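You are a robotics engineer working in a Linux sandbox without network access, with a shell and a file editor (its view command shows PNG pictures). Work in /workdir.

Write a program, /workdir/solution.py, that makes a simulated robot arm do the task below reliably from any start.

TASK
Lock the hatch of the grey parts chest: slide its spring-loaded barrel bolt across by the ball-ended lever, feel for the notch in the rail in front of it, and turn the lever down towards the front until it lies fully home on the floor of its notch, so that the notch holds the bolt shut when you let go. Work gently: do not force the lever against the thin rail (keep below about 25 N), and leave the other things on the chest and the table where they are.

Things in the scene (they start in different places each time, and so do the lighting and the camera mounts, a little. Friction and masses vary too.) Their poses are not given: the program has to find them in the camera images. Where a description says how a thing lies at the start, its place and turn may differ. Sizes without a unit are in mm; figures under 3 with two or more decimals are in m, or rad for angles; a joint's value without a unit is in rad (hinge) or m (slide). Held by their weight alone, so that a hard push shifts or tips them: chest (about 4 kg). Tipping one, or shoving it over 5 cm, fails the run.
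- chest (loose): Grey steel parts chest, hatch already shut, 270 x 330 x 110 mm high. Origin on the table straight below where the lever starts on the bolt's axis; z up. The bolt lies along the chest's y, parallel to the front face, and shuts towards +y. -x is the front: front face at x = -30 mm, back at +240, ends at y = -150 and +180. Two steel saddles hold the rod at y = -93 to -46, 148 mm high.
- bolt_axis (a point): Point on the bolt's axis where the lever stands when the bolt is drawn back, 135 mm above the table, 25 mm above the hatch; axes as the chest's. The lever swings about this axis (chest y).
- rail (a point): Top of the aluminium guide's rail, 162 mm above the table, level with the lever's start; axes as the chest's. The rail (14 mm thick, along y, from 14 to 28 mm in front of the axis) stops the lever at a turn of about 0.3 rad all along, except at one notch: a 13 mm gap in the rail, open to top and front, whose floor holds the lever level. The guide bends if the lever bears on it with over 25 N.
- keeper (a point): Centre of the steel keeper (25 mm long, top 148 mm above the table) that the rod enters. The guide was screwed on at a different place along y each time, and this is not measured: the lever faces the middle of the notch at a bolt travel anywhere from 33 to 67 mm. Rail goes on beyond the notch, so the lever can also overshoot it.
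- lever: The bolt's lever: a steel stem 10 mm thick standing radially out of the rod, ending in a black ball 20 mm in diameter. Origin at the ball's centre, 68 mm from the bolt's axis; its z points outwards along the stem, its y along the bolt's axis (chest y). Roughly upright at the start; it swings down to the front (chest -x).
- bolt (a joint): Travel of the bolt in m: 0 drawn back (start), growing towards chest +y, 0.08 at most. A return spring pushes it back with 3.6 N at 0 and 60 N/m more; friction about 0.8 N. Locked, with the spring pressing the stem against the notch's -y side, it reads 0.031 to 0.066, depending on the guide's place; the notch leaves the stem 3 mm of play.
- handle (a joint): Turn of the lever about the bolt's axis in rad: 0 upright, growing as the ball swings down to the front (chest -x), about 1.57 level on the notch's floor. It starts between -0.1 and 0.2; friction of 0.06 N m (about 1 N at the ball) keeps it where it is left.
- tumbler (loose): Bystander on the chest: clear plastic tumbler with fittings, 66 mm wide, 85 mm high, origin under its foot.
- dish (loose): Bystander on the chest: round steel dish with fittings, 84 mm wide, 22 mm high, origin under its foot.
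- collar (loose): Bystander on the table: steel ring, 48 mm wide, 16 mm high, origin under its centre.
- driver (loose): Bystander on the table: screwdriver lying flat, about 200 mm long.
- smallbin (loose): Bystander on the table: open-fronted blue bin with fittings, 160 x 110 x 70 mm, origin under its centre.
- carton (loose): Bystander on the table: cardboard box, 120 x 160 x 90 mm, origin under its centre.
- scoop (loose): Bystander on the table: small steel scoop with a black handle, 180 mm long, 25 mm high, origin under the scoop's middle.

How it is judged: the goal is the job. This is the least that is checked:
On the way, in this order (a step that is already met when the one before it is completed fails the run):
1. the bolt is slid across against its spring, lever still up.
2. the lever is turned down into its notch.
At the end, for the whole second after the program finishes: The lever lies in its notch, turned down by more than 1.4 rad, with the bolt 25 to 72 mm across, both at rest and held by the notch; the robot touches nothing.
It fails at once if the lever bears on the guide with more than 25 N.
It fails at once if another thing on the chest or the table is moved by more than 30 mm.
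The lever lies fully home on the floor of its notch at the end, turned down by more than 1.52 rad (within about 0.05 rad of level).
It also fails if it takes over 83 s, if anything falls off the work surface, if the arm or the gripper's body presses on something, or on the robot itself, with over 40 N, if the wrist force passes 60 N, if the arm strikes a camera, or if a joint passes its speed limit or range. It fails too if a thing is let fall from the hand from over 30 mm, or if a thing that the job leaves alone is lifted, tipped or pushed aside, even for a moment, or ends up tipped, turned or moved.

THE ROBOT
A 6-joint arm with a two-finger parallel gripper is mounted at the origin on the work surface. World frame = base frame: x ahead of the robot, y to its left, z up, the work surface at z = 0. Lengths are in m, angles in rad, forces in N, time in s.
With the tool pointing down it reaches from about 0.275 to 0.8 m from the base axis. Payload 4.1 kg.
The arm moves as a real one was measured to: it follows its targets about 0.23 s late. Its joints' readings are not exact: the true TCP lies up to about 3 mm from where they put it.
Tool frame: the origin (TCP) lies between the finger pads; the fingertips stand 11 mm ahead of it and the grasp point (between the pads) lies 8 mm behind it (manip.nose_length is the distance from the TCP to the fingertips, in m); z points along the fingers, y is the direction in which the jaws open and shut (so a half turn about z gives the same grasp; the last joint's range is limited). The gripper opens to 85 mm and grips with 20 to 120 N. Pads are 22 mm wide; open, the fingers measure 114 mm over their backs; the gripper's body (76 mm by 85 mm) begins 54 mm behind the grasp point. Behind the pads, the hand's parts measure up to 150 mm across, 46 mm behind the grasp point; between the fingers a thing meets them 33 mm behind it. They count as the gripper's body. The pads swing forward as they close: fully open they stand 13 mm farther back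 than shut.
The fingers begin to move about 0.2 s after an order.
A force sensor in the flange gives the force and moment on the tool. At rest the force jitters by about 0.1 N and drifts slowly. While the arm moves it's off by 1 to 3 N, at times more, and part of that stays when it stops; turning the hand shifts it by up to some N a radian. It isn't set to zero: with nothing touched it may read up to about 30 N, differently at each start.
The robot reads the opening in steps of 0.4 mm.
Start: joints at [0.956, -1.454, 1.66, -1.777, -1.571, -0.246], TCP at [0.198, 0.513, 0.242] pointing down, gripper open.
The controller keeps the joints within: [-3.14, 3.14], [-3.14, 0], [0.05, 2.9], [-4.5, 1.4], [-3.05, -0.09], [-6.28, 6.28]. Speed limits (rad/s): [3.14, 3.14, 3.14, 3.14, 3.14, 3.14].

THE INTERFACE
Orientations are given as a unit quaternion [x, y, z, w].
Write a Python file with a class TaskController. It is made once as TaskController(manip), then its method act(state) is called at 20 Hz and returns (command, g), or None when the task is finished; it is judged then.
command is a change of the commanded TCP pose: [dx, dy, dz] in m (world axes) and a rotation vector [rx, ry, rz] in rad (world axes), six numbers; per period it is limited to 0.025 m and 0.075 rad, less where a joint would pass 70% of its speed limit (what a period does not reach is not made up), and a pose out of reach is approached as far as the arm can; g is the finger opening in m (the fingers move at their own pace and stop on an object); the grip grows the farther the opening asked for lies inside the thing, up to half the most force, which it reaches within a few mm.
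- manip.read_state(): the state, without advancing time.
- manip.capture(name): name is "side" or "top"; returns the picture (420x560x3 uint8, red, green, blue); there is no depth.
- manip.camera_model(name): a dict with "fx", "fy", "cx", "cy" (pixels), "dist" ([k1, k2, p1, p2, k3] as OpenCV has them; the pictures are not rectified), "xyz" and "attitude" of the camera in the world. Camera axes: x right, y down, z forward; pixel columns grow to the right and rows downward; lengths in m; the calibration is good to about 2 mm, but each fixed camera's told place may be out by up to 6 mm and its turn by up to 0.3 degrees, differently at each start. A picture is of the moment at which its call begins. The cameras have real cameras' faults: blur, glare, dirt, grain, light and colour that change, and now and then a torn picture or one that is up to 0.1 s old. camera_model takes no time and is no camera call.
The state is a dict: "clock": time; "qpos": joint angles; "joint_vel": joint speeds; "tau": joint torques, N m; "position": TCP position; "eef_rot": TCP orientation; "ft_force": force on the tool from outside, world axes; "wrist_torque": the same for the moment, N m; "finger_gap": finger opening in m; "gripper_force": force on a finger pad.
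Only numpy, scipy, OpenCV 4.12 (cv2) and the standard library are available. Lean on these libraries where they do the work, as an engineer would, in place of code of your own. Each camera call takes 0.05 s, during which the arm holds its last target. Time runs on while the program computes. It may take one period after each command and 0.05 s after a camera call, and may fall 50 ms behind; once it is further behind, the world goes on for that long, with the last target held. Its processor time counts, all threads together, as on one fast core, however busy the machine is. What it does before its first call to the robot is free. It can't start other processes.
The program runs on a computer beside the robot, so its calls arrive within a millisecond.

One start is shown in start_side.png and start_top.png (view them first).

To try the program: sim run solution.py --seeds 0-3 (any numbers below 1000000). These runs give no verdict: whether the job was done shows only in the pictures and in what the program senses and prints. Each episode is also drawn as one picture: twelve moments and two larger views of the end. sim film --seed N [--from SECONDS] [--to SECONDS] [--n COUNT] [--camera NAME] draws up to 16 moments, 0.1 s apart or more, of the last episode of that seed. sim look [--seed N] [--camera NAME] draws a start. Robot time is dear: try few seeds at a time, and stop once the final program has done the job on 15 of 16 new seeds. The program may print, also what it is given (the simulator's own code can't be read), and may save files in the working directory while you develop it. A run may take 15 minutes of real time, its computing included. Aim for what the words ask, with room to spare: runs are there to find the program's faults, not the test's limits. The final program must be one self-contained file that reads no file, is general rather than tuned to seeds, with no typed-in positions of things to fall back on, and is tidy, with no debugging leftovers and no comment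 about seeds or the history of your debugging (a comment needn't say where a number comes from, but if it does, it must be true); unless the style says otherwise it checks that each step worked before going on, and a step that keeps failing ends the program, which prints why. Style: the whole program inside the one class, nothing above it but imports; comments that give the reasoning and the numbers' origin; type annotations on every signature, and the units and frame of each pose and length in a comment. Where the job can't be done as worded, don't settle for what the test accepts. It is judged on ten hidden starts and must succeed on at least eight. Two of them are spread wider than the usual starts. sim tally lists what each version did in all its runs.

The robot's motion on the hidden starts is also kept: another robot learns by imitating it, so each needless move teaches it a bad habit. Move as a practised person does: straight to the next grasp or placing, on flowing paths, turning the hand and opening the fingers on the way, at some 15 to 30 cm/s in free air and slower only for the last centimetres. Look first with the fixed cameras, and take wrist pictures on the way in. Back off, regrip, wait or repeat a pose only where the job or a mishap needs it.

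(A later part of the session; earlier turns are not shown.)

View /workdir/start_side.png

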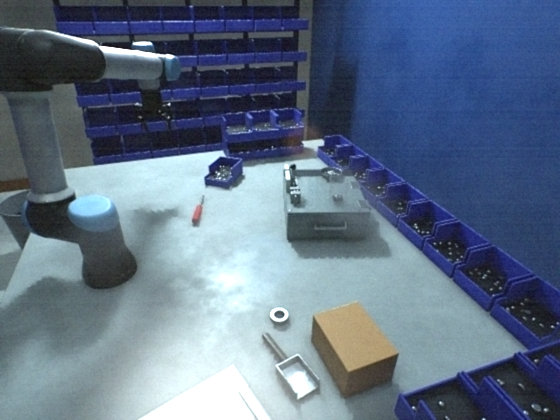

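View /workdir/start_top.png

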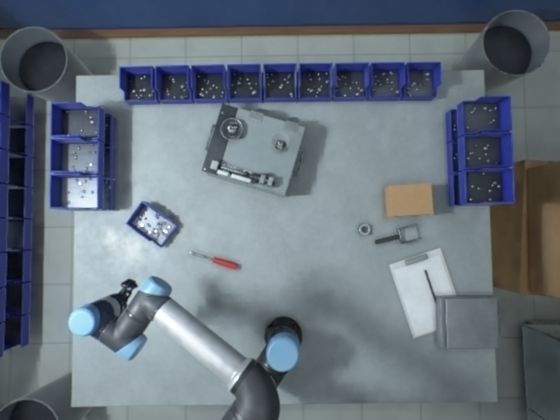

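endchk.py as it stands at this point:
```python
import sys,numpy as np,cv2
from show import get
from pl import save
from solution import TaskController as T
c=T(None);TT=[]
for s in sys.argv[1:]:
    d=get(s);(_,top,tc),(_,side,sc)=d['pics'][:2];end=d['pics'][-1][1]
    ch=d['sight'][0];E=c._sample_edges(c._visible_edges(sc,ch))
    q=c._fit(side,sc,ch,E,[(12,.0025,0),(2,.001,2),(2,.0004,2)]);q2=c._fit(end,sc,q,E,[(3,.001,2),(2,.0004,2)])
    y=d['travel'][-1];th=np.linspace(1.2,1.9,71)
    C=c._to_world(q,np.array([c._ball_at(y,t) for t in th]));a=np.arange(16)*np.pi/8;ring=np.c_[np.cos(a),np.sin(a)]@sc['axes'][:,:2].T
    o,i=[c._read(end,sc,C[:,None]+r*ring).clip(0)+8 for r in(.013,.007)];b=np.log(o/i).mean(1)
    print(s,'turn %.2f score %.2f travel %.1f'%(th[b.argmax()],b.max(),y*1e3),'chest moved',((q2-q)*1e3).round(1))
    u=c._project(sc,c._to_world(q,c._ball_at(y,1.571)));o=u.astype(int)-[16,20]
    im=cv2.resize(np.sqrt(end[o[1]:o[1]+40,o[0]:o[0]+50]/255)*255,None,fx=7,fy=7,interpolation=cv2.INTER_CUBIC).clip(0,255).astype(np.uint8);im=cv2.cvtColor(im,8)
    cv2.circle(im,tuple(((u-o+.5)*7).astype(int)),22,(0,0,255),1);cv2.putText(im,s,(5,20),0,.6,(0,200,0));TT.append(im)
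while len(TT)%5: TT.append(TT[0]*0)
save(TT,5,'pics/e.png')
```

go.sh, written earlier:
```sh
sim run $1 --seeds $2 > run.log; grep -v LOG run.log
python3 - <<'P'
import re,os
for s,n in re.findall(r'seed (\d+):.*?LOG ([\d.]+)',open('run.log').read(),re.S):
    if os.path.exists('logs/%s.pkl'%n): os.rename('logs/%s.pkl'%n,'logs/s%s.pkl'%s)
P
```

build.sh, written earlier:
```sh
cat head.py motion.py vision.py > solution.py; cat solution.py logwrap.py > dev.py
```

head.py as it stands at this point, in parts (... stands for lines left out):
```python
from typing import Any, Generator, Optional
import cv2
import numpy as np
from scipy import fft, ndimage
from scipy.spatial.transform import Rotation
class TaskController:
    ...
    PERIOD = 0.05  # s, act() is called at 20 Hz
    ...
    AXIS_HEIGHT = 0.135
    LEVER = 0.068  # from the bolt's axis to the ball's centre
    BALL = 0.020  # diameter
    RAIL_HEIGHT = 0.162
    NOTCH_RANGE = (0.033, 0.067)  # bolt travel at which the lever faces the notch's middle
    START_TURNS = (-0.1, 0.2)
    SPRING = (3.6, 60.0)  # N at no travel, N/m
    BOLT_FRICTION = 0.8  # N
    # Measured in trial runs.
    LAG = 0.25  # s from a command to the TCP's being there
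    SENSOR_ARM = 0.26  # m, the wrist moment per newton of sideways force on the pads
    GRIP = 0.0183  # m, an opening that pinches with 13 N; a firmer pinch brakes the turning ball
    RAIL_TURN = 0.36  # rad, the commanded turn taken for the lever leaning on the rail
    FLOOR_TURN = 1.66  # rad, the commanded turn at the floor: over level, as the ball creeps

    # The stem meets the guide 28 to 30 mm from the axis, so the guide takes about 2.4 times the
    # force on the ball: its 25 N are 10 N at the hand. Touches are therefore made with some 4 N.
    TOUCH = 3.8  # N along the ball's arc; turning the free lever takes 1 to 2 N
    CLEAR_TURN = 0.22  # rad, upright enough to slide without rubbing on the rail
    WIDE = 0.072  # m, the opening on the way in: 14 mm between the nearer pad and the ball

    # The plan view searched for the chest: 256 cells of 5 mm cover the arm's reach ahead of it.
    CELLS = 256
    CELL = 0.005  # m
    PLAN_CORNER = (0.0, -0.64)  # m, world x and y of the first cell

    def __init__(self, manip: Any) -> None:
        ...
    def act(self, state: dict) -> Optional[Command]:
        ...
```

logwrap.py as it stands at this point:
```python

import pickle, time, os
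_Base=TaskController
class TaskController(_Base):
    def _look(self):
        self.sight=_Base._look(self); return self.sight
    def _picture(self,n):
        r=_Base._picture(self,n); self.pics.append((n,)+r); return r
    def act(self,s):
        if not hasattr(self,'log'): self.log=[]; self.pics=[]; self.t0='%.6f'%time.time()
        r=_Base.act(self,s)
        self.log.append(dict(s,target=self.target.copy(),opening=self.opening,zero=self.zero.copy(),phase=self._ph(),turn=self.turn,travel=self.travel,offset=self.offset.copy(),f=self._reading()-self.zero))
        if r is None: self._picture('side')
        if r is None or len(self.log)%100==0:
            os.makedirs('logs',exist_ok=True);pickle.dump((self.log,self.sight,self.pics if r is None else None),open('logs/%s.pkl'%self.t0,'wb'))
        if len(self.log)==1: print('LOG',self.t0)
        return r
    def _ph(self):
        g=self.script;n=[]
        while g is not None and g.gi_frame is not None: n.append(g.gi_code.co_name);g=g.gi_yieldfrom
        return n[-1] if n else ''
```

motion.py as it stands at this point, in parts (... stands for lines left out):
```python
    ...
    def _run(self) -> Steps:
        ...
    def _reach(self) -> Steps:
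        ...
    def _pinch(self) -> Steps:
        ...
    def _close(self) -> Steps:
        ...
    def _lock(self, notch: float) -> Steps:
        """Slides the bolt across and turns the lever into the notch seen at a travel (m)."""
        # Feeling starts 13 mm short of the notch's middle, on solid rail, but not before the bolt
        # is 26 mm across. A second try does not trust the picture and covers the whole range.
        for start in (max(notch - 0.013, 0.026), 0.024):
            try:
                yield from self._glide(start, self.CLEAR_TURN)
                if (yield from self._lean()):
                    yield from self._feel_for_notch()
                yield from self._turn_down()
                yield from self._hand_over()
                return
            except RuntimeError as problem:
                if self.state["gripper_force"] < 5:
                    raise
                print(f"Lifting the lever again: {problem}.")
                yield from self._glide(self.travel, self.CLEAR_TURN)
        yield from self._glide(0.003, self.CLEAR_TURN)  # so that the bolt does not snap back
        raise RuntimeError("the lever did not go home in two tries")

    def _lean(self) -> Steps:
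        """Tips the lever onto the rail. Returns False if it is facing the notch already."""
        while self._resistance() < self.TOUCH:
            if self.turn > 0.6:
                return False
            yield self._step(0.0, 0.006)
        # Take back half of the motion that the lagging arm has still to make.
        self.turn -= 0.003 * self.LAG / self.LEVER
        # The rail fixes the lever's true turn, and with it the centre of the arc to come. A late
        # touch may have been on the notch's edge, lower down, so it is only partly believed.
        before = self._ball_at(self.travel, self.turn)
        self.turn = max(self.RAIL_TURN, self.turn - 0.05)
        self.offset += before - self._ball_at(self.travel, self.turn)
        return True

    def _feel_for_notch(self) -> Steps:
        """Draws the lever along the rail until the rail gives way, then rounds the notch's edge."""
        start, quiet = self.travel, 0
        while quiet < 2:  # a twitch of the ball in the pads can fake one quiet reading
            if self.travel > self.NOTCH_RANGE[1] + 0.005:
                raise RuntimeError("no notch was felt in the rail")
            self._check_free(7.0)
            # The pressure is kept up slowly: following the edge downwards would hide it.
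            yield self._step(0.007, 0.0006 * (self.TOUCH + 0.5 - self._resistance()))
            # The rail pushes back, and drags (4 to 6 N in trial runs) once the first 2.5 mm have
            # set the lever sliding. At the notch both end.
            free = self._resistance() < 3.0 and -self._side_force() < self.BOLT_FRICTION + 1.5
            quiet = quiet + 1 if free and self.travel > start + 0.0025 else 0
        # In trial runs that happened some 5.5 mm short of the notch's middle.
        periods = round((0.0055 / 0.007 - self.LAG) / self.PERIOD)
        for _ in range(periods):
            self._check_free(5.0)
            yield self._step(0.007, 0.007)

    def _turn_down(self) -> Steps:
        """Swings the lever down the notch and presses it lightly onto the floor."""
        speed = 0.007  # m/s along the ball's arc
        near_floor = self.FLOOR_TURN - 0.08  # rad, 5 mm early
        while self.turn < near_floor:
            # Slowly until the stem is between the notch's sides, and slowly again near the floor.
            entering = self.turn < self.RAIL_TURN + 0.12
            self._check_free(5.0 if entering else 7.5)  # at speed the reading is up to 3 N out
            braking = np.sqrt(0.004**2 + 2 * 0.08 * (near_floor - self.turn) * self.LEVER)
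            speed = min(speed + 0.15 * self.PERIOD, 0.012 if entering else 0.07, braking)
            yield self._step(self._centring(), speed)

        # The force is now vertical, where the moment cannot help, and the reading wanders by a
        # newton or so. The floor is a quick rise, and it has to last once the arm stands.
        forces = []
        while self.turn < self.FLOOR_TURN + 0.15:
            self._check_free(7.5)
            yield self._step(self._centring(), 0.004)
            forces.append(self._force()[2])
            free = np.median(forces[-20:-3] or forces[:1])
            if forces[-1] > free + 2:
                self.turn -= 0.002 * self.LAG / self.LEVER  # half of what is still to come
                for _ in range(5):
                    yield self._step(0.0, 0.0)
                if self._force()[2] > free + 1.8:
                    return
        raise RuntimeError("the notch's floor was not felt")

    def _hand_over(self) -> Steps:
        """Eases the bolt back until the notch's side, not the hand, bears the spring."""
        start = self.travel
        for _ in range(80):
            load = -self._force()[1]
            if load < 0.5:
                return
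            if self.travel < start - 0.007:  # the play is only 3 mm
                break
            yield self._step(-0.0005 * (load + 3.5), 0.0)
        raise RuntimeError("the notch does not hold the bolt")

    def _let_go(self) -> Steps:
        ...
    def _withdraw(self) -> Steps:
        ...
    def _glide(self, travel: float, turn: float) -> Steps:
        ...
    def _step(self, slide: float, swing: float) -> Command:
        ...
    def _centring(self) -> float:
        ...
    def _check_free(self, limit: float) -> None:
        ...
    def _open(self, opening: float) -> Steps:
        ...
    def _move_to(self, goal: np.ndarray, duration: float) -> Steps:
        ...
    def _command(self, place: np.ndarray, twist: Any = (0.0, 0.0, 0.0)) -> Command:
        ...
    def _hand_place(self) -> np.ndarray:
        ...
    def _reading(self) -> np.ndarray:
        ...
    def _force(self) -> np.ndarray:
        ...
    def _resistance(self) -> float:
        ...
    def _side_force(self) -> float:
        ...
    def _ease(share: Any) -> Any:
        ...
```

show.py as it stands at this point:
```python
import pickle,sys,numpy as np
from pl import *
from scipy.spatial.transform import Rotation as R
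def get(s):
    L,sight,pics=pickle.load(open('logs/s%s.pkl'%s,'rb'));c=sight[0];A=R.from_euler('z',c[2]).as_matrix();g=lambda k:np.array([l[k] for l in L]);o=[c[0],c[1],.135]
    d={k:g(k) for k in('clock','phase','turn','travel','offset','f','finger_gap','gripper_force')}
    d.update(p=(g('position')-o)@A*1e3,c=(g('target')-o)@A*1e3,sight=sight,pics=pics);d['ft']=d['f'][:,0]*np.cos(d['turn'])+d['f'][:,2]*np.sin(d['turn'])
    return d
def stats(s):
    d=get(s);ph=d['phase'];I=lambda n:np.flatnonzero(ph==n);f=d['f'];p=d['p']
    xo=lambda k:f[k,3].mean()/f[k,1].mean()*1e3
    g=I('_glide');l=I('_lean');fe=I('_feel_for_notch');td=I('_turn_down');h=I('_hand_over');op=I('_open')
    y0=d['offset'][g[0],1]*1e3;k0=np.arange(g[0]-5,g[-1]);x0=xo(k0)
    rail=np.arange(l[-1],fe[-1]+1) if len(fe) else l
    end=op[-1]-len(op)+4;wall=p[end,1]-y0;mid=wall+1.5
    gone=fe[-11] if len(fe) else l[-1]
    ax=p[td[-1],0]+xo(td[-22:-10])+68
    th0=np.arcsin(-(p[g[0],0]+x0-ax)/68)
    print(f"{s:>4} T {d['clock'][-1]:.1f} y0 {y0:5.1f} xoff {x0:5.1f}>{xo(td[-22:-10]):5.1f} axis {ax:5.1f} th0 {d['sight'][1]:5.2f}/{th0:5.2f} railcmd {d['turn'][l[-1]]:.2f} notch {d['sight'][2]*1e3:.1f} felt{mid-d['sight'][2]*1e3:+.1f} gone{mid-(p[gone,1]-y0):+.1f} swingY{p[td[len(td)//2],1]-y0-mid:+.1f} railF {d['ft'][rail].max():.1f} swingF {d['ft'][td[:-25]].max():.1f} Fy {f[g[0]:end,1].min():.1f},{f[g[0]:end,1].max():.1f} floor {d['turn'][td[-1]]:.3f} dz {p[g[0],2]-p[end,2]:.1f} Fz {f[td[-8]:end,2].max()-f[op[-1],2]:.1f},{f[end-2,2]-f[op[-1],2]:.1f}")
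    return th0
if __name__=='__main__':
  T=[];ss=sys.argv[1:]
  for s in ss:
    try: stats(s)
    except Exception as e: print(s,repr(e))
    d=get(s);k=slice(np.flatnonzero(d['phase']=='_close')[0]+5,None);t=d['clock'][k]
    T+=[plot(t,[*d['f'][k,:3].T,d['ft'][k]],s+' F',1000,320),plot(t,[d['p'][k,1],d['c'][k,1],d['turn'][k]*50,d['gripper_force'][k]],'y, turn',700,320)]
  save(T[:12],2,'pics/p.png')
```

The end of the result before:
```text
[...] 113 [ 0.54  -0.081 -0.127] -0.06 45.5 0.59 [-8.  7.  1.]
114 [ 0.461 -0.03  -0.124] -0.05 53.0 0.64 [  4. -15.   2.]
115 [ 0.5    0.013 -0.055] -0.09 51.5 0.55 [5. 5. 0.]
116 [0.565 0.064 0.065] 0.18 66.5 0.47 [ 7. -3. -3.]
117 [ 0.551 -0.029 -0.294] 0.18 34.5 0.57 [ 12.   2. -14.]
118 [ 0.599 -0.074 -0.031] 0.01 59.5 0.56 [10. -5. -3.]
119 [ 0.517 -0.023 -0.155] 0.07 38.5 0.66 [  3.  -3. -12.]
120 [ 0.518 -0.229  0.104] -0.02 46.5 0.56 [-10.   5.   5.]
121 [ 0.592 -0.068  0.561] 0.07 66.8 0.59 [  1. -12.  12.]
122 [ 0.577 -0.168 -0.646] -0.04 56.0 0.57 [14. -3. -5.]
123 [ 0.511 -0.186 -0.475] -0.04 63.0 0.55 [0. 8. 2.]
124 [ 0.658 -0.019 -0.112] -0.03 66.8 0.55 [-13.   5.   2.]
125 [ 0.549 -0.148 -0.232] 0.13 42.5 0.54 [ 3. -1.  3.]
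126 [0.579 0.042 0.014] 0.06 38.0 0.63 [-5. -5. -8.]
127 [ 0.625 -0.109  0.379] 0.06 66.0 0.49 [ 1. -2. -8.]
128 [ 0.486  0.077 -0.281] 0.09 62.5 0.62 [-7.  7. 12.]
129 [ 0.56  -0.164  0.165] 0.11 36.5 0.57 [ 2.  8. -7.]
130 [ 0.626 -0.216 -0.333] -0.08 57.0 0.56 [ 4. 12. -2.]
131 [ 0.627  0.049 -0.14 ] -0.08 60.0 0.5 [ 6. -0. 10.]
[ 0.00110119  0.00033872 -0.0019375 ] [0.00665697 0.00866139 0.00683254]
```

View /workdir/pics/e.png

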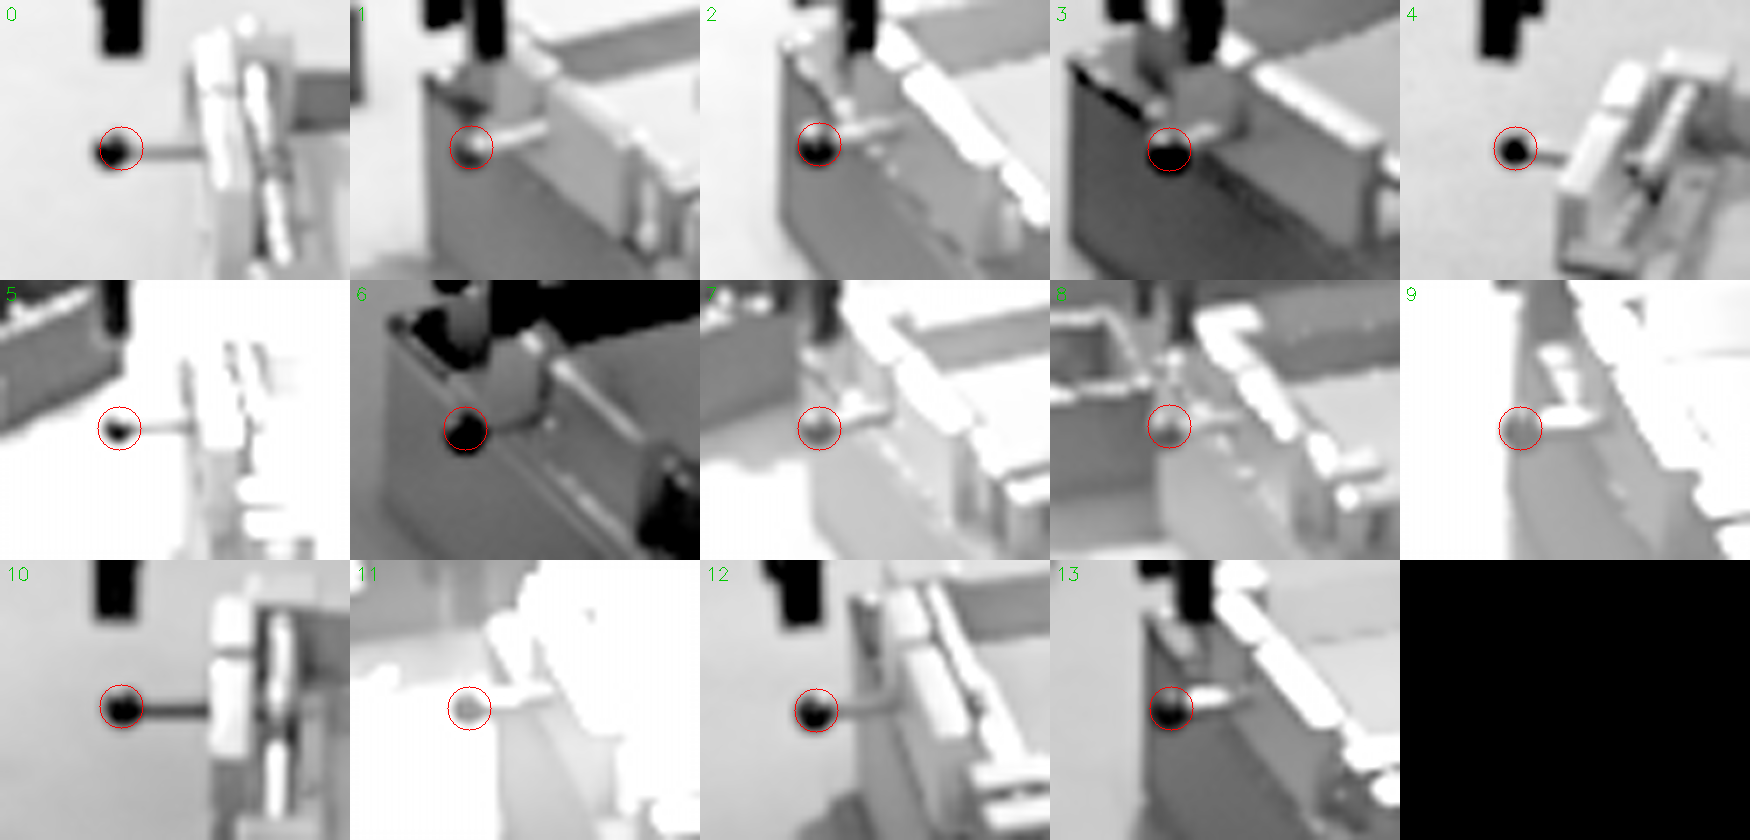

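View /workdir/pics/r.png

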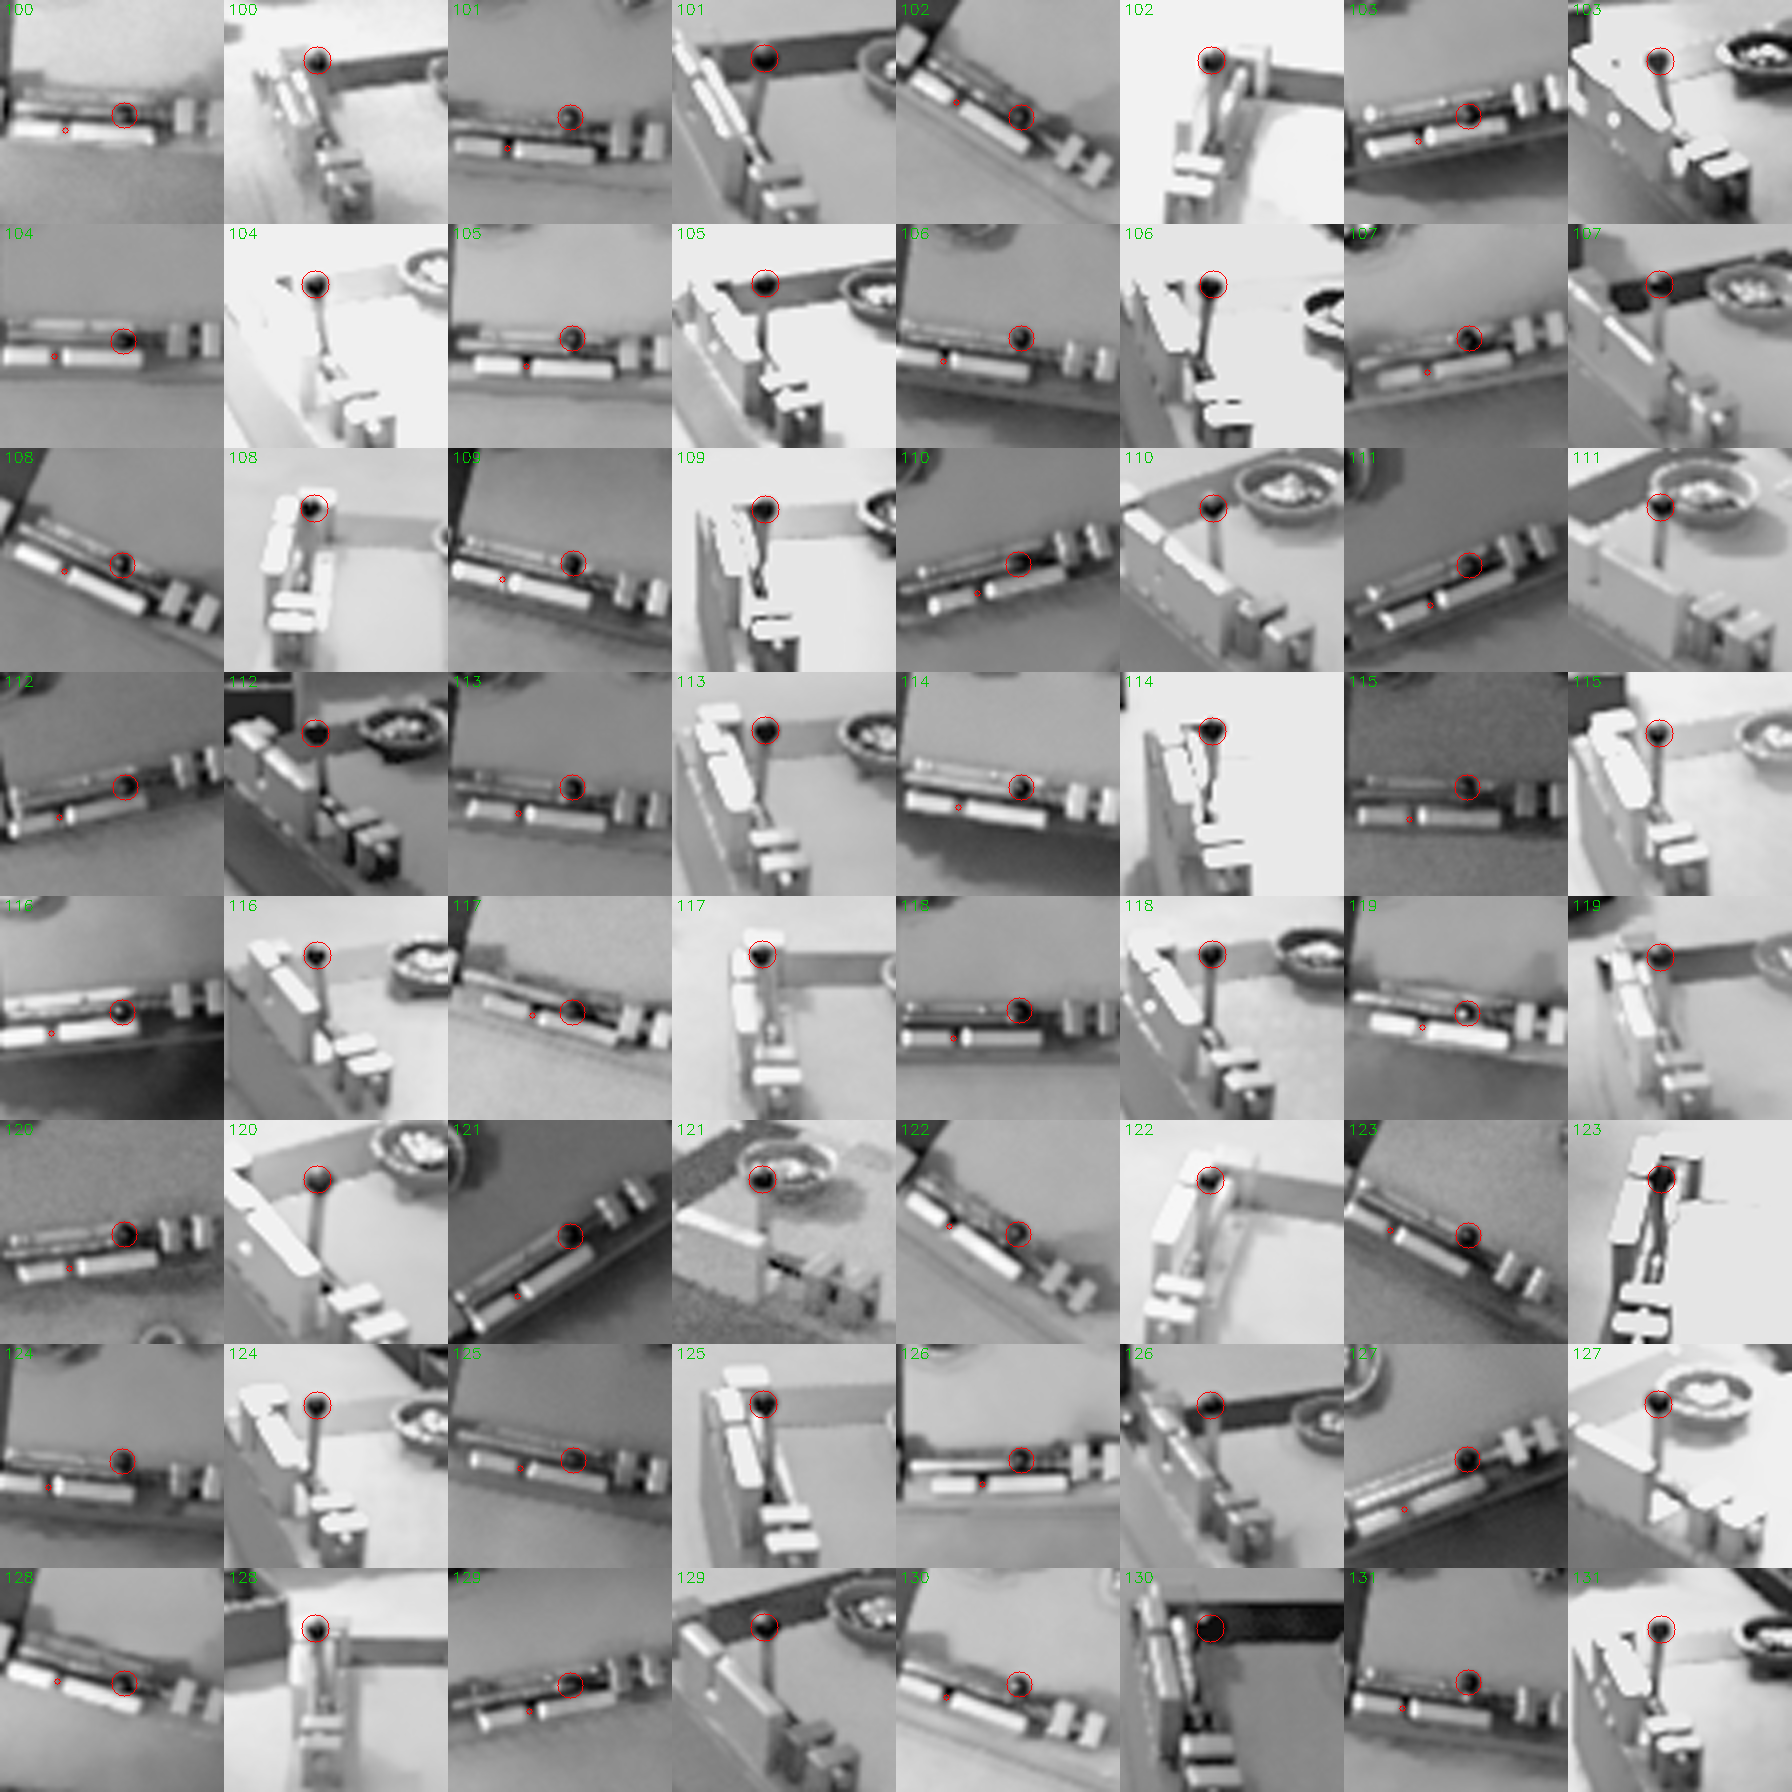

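```bash
cd /workdir; sed -i 's/WIDE = 0.072  # m, the opening on the way in: 14 mm/WIDE = 0.08  # m, the opening on the way in: 18 mm/' head.py; bash build.sh
cat > inj.sh <<'E'
# name seed dx dy dnotch
sed "s/self.sight=_Base._look(self); return self.sight/c,t,n=_Base._look(self); c[:2]=self._to_world(c,np.array([$3,$4,0.]))[:2]; self.sight=(c,t,n+$5); return self.sight/" dev.py > inj.py
echo "== $1"; bash go.sh inj.py $2 | grep -v -e drawn -e printed -e ' run$'; mv logs/s$2.pkl logs/s$1.pkl
E
bash inj.sh A 8 0.010 0 0; bash inj.sh B 8 -0.015 0 0; bash inj.sh C 8 0 0 0.0105; bash inj.sh D 8 0 0 0.007;  bash inj.sh E 8 0 0 0.015; bash inj.sh F 8 0 -0.011 0; python3 show.py A B C D E F
```

View /workdir/pics/p.png

```text
== A
seed 8: ran (18.04 s, 0.19 s of it while the program computed)
  peaks (forces smoothed over 0.04 s; joint_speed as a share of its limit): {'wrist_N': 12.19, 'joint_speed': 0.16}
    Locked: the lever lies on the floor of its notch, which holds the bolt.
== B
seed 8: ran (18.71 s, 0.11 s of it while the program computed)
  peaks (forces smoothed over 0.04 s; joint_speed as a share of its limit): {'wrist_N': 11.91, 'joint_speed': 0.17}
    Locked: the lever lies on the floor of its notch, which holds the bolt.
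== C
seed 8: ran (16.72 s, 0.12 s of it while the program computed)
  peaks (forces smoothed over 0.04 s; joint_speed as a share of its limit): {'wrist_N': 8.73, 'joint_speed': 0.17}
    Locked: the lever lies on the floor of its notch, which holds the bolt.
== D
seed 8: ran (16.02 s, 0.12 s of it while the program computed)
  peaks (forces smoothed over 0.04 s; joint_speed as a share of its limit): {'wrist_N': 11.59, 'joint_speed': 0.17}
    Locked: the lever lies on the floor of its notch, which holds the bolt.
== E
seed 8: ran (29.12 s, 0.12 s of it while the program computed)
  peaks (forces smoothed over 0.04 s; joint_speed as a share of its limit): {'wrist_N': 17.92, 'joint_speed': 0.17}
    Lifting the lever again: no notch was felt in the rail.
    Locked: the lever lies on the floor of its notch, which holds the bolt.
== F
seed 8: ran (16.49 s, 0.09 s of it while the program computed)
  peaks (forces smoothed over 0.04 s; joint_speed as a share of its limit): {'wrist_N': 11.94, 'joint_speed': 0.17}
    Locked: the lever lies on the floor of its notch, which holds the bolt.
   A T 16.6 y0   3.7 xoff  -3.0>  2.3 axis  -6.1 th0 -0.05/ 0.00 railcmd 0.38 notch 41.5 felt-1.0 gone+7.1 swingY-1.5 railF 5.5 swingF 3.8 Fy -11.9,-4.9 floor 1.660 dz 73.2 Fz 4.2,3.9
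   B T 17.3 y0   3.7 xoff   1.8>  9.0 axis  19.8 th0 -0.05/ 0.02 railcmd 0.39 notch 41.5 felt-2.1 gone+6.0 swingY-0.4 railF 5.4 swingF 3.8 Fy -11.7,-1.0 floor 1.672 dz 74.2 Fz 4.1,2.1
   C T 15.3 y0   3.7 xoff  -3.6> -0.5 axis   1.4 th0 -0.05/-0.02 railcmd 0.60 notch 52.0 felt-13.1 gone+0.7 swingY-0.6 railF 1.9 swingF 3.1 Fy -7.0,0.4 floor 1.678 dz 73.5 Fz 5.2,2.6
   D T 14.6 y0   3.7 xoff  -3.5>  3.1 axis   2.4 th0 -0.05/-0.01 railcmd 0.43 notch 48.5 felt-8.8 gone+3.3 swingY+0.8 railF 4.1 swingF 4.2 Fy -11.1,-0.4 floor 1.663 dz 74.3 Fz 5.1,2.9
   E T 27.7 y0   3.7 xoff   0.2>  3.4 axis  -0.7 th0 -0.05/-0.11 railcmd 0.44 notch 56.5 felt+12.1 gone+9.9 swingY-1.1 railF 5.7 swingF 4.4 Fy -18.1,5.2 floor 1.663 dz 74.8 Fz 4.4,2.3
   F T 15.0 y0  12.0 xoff  -2.6> -1.1 axis  -0.1 th0 -0.05/-0.06 railcmd 0.39 notch 41.5 felt-0.4 gone+5.3 swingY+0.3 railF 5.3 swingF 3.5 Fy -11.4,10.4 floor 1.660 dz 73.4 Fz 4.7,2.4
```

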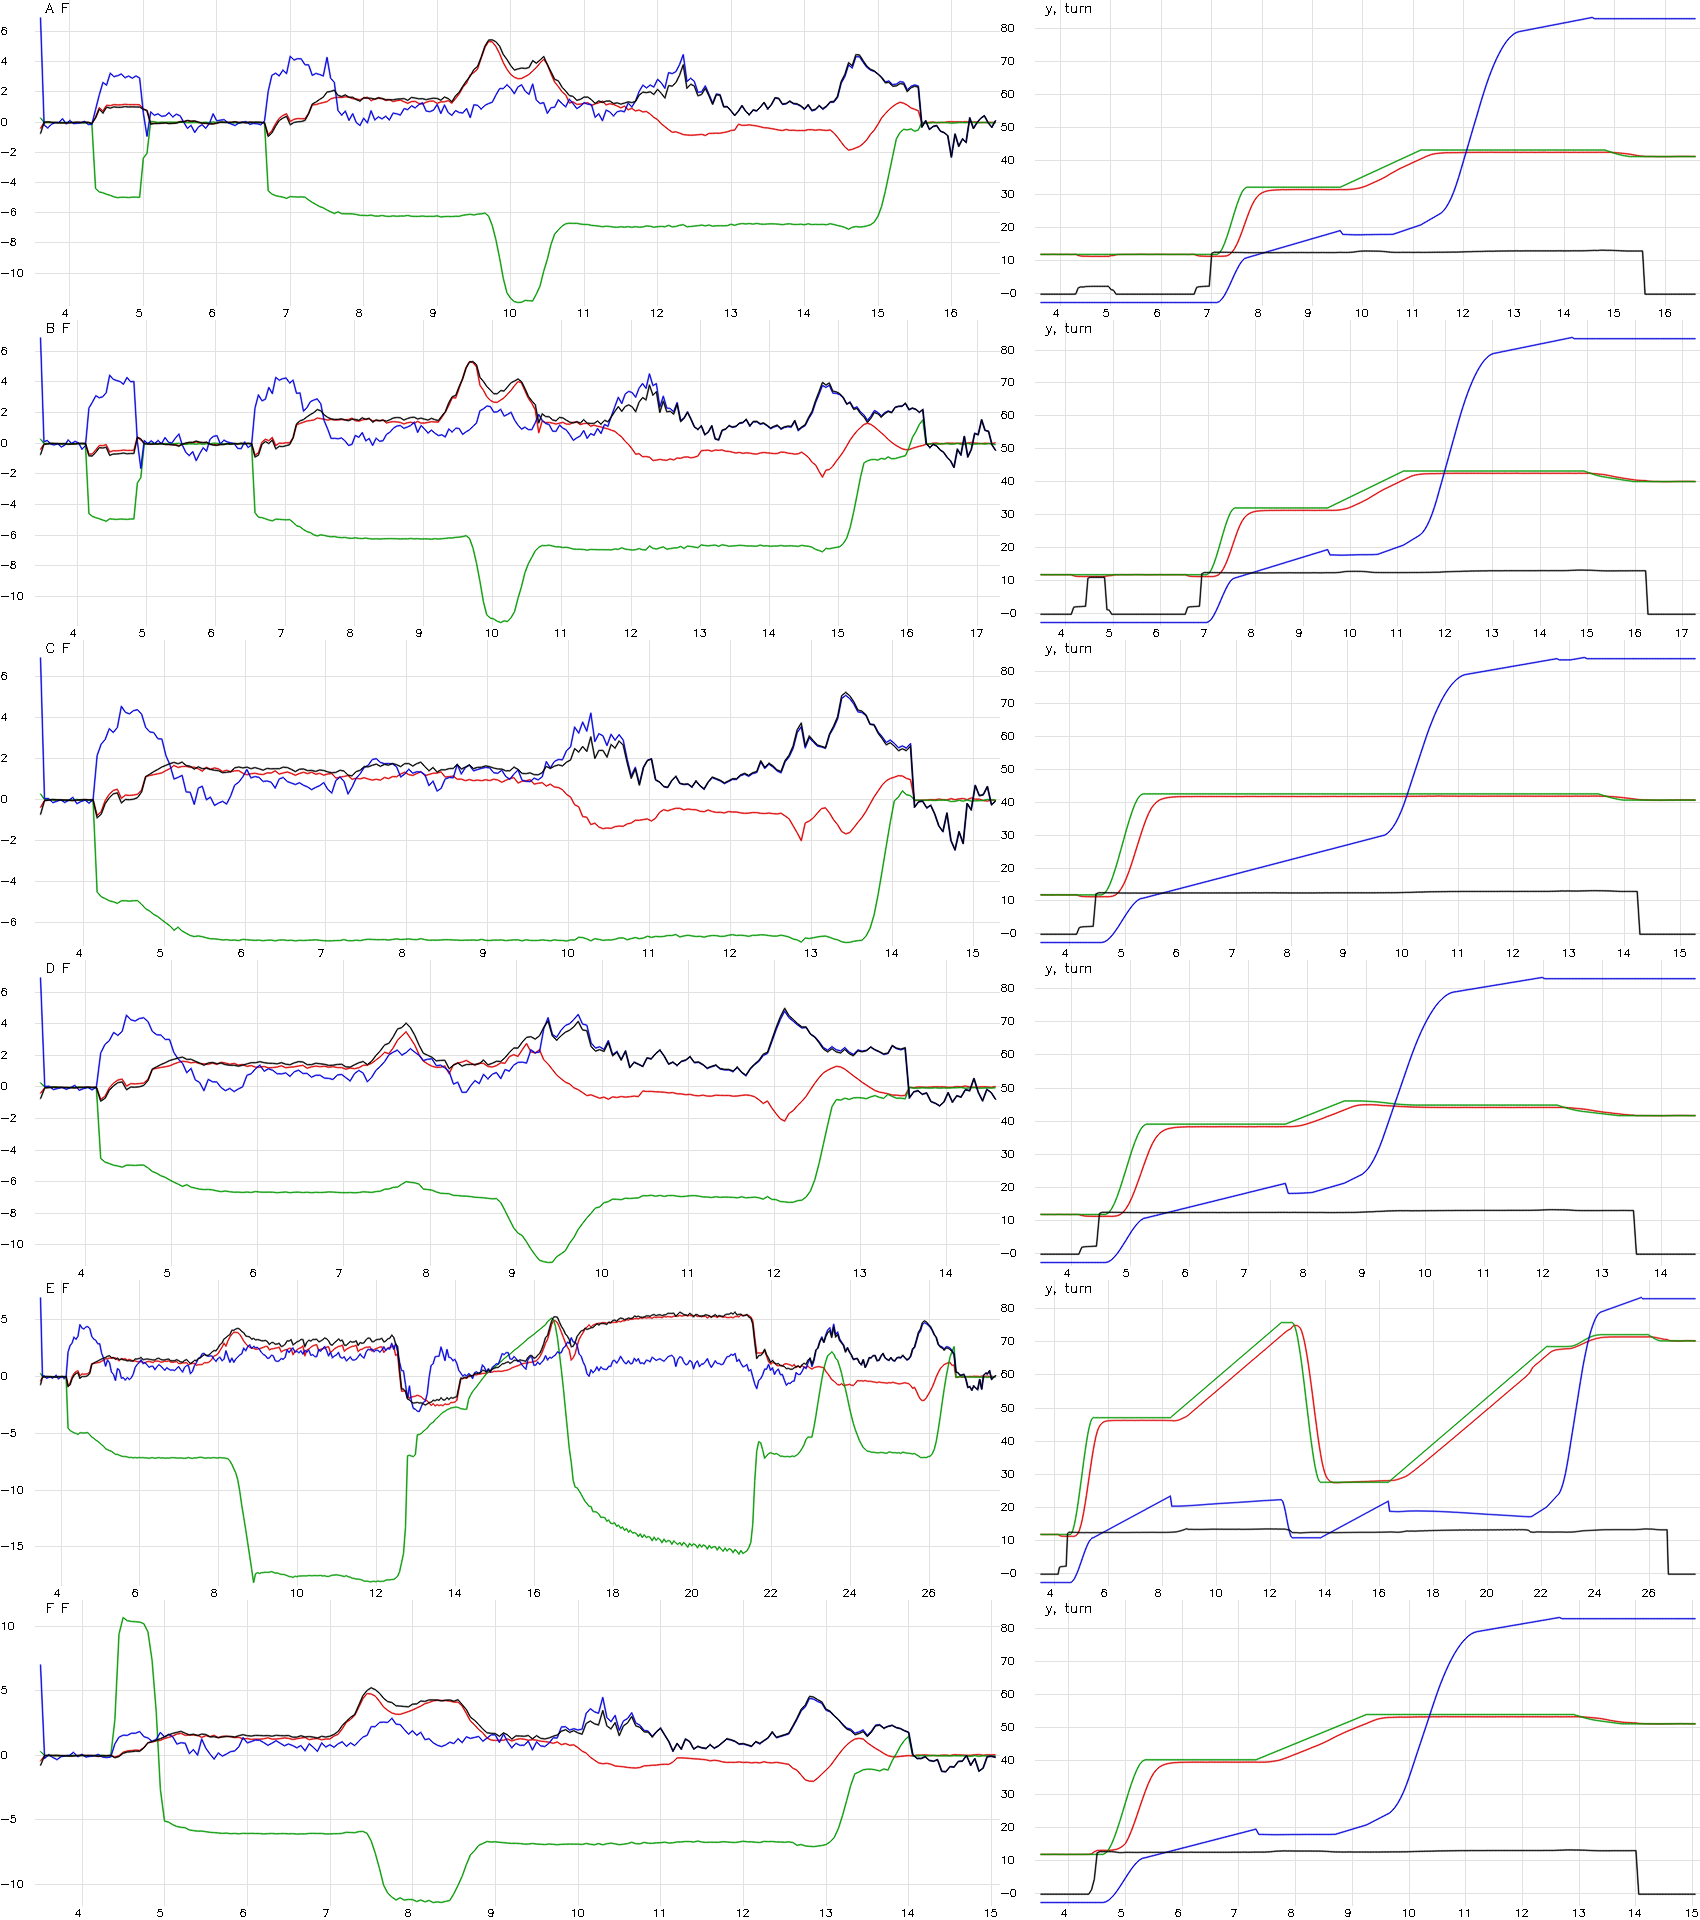

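```bash
cd /workdir; python3 - <<'E'
def rep(t,a,b):
    assert t.count(a)==1,a
    return t.replace(a,b)
t=open('head.py').read()
a=t.index("    # The stem meets");b=t.index("    CLEAR_TURN")
t=t[:a]+'''    # The stem meets the guide 28 to 30 mm from the axis, so the guide takes about 2.4 times the
    # force on the ball: its 25 N are 10 N at the hand. The chest is a tighter limit still: in a
    # trial it slid at 15 N along the bolt, of which the spring takes up to 8. Hence light touches.
    TOUCH = 1.8  # N along the ball's arc, beyond the 1 to 2 N that turn the free lever
    DRAG = 2.6  # N, the rail's friction kept up while feeling along it
'''+t[b:]
open('head.py','w').write(t)
t=open('motion.py').read()
a=t.index("        # Feeling starts");b=t.index("                yield from self._turn_down()")
t=t[:a]+'''        # Feeling starts 13 mm short of the notch's middle, on solid rail, but not before the bolt
        # is 26 mm across. A second try does not trust the picture: it covers the whole rail from
        # the far end, where the spring helps and the chest cannot be dragged.
        sweeps = ((max(notch - 0.013, 0.026), notch + 0.002),
                  (self.NOTCH_RANGE[1] + 0.009, self.NOTCH_RANGE[0] - 0.003))
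        for start, end in sweeps:
            try:
                yield from self._glide(start, self.CLEAR_TURN)
                if (yield from self._lean()):
                    yield from self._feel_for_notch(end)
'''+t[b:]
a=t.index("        while self._resistance() < self.TOUCH");b=t.index("        # The rail fixes")
t=t[:a]+'''        forces = [self._resistance()]
        while forces[-1] < np.clip(np.median(forces[-20:]), 1.2, 2.2) + self.TOUCH:
            if self.turn > 0.6:
                return False
            yield self._step(0.0, 0.006)
            forces.append(self._resistance())
        # Take back two thirds of the motion that the lagging arm has still to make.
        self.turn -= 0.004 * self.LAG / self.LEVER
'''+t[b:]
a=t.index("    def _feel_for_notch");b=t.index("    def _turn_down")
t=t[:a]+'''    def _feel_for_notch(self, end: float) -> Steps:
        """Draws the lever along the rail towards a travel (m) until the rail's drag ends, then
        rounds the notch's edge."""
        start, sense, speed = self.travel, np.sign(end - self.travel), 0.007  # speed in m/s
        quiet = 0
        while quiet < 2:  # a twitch of the ball in the pads can fake one quiet reading
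            drag = -sense * self._side_force() - self.BOLT_FRICTION
            if sense * (self.travel - end) > 0:
                raise RuntimeError("no notch was felt in the rail")
            if drag > 2.5 * self.DRAG:
                raise RuntimeError("the lever snagged on the rail")
            self._check_free(6.0)
            # The first 3 mm go into the arm's lag and give, so drag means nothing before that.
            sliding = abs(self.travel - start) > 0.003
            quiet = quiet + 1 if sliding and drag < 0.9 else 0
            # The pressure is corrected slowly: following the edge downwards would hide it.
            yield self._step(sense * speed, 0.0004 * (self.DRAG - drag) if sliding else 0.0)
        # In trial runs the drag ended some 5.5 mm short of the notch's middle.
        for _ in range(round((0.0055 / speed - self.LAG) / self.PERIOD)):
            self._check_free(5.0)
            yield self._step(sense * speed, speed)

'''+t[b:]
t=rep(t,"if load < 0.5:","if load < -0.3:").replace("-0.0005 * (load + 3.5)","-0.0005 * (load + 4)")
open('motion.py','w').write(t)
E
sed -i 's/gone=fe\[-11\]/gone=fe[-12]/' show.py; bash build.sh; for s in 4 6 11 121 122; do bash go.sh dev.py $s | grep -v -e drawn -e printed -e ' run$'; done; bash inj.sh E 8 0 0 0.015;  python3 show.py 4 6 11 121 122 E; python3 endchk.py 4 6 11 121 122 E
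```

View /workdir/pics/p.png

```text
seed 4: ran (16.75 s, 0.1 s of it while the program computed)
  peaks (forces smoothed over 0.04 s; joint_speed as a share of its limit): {'wrist_N': 10.72, 'joint_speed': 0.19}
    Locked: the lever lies on the floor of its notch, which holds the bolt.
seed 6: ran (15.29 s, 0.14 s of it while the program computed)
  peaks (forces smoothed over 0.04 s; joint_speed as a share of its limit): {'wrist_N': 9.83, 'joint_speed': 0.19}
    Locked: the lever lies on the floor of its notch, which holds the bolt.
seed 11: ran (16.68 s, 0.13 s of it while the program computed)
  peaks (forces smoothed over 0.04 s; joint_speed as a share of its limit): {'wrist_N': 10.69, 'joint_speed': 0.2}
    Locked: the lever lies on the floor of its notch, which holds the bolt.
seed 121: ran (19.71 s, 0.16 s of it while the program computed)
  peaks (forces smoothed over 0.04 s; joint_speed as a share of its limit): {'wrist_N': 12.19, 'joint_speed': 0.2}
    Locked: the lever lies on the floor of its notch, which holds the bolt.
seed 122: ran (17.85 s, 0.2 s of it while the program computed)
  peaks (forces smoothed over 0.04 s; joint_speed as a share of its limit): {'wrist_N': 10.87, 'joint_speed': 0.21}
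    Locked: the lever lies on the floor of its notch, which holds the bolt.
== E
seed 8: ran (23.87 s, 0.12 s of it while the program computed)
  peaks (forces smoothed over 0.04 s; joint_speed as a share of its limit): {'wrist_N': 16.73, 'joint_speed': 0.17}
    Lifting the lever again: the lever snagged on the rail.
    Locked: the lever lies on the floor of its notch, which holds the bolt.
   4 T 15.3 y0   3.7 xoff   0.7>  2.3 axis   4.6 th0  0.14/ 0.15 railcmd 0.37 notch 48.0 felt-1.1 gone+5.1 swingY+0.8 railF 4.2 swingF 2.6 Fy -10.5,2.2 floor 1.660 dz 72.3 Fz 4.4,1.3
   6 T 13.8 y0   2.2 xoff  -0.1>  0.9 axis   4.7 th0  0.18/ 0.20 railcmd 0.35 notch 35.0 felt-0.3 gone+6.8 swingY-0.9 railF 4.3 swingF 3.2 Fy -9.8,1.5 floor 1.663 dz 71.8 Fz 5.7,5.2
  11 T 15.2 y0   0.6 xoff   0.1>  3.6 axis   5.5 th0 -0.02/ 0.01 railcmd 0.38 notch 58.5 felt-3.3 gone+5.4 swingY+0.5 railF 3.7 swingF 3.1 Fy -10.7,2.3 floor 1.681 dz 74.5 Fz 5.1,3.2
 121 T 18.3 y0   2.2 xoff  -5.4> -1.6 axis   5.5 th0  0.07/ 0.06 railcmd 0.42 notch 66.8 felt-0.2 gone+7.3 swingY-1.5 railF 4.1 swingF 3.1 Fy -12.0,-4.8 floor 1.672 dz 73.7 Fz 4.5,4.5
 122 T 16.4 y0   5.1 xoff  -3.1>  0.3 axis   0.2 th0 -0.04/-0.04 railcmd 0.41 notch 56.0 felt-1.3 gone+5.4 swingY+0.6 railF 4.3 swingF 3.3 Fy -10.9,2.4 floor 1.669 dz 73.5 Fz 4.3,1.2
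   E T 22.4 y0   3.7 xoff  -2.5>  0.2 axis   1.3 th0 -0.05/-0.04 railcmd 0.34 notch 56.5 felt-18.2 gone-6.9 swingY+1.1 railF 4.1 swingF 2.9 Fy -17.2,2.1 floor 1.660 dz 73.2 Fz 4.7,2.4
4 turn 1.64 score 1.24 travel 44.9 chest moved [-0.6 -0.2  3. ]
6 turn 1.62 score 1.62 travel 32.8 chest moved [ 0.6 -0.4  7. ]
11 turn 1.58 score 0.55 travel 53.3 chest moved [ 1.4  1.4 -5. ]
121 turn 1.61 score 0.71 travel 64.1 chest moved [0.4 0.4 0. ]
122 turn 1.58 score 1.24 travel 52.7 chest moved [  0.4   2.4 -12. ]
E turn 1.68 score 0.34 travel 36.3 chest moved [-0.6  0.2 -4. ]
```

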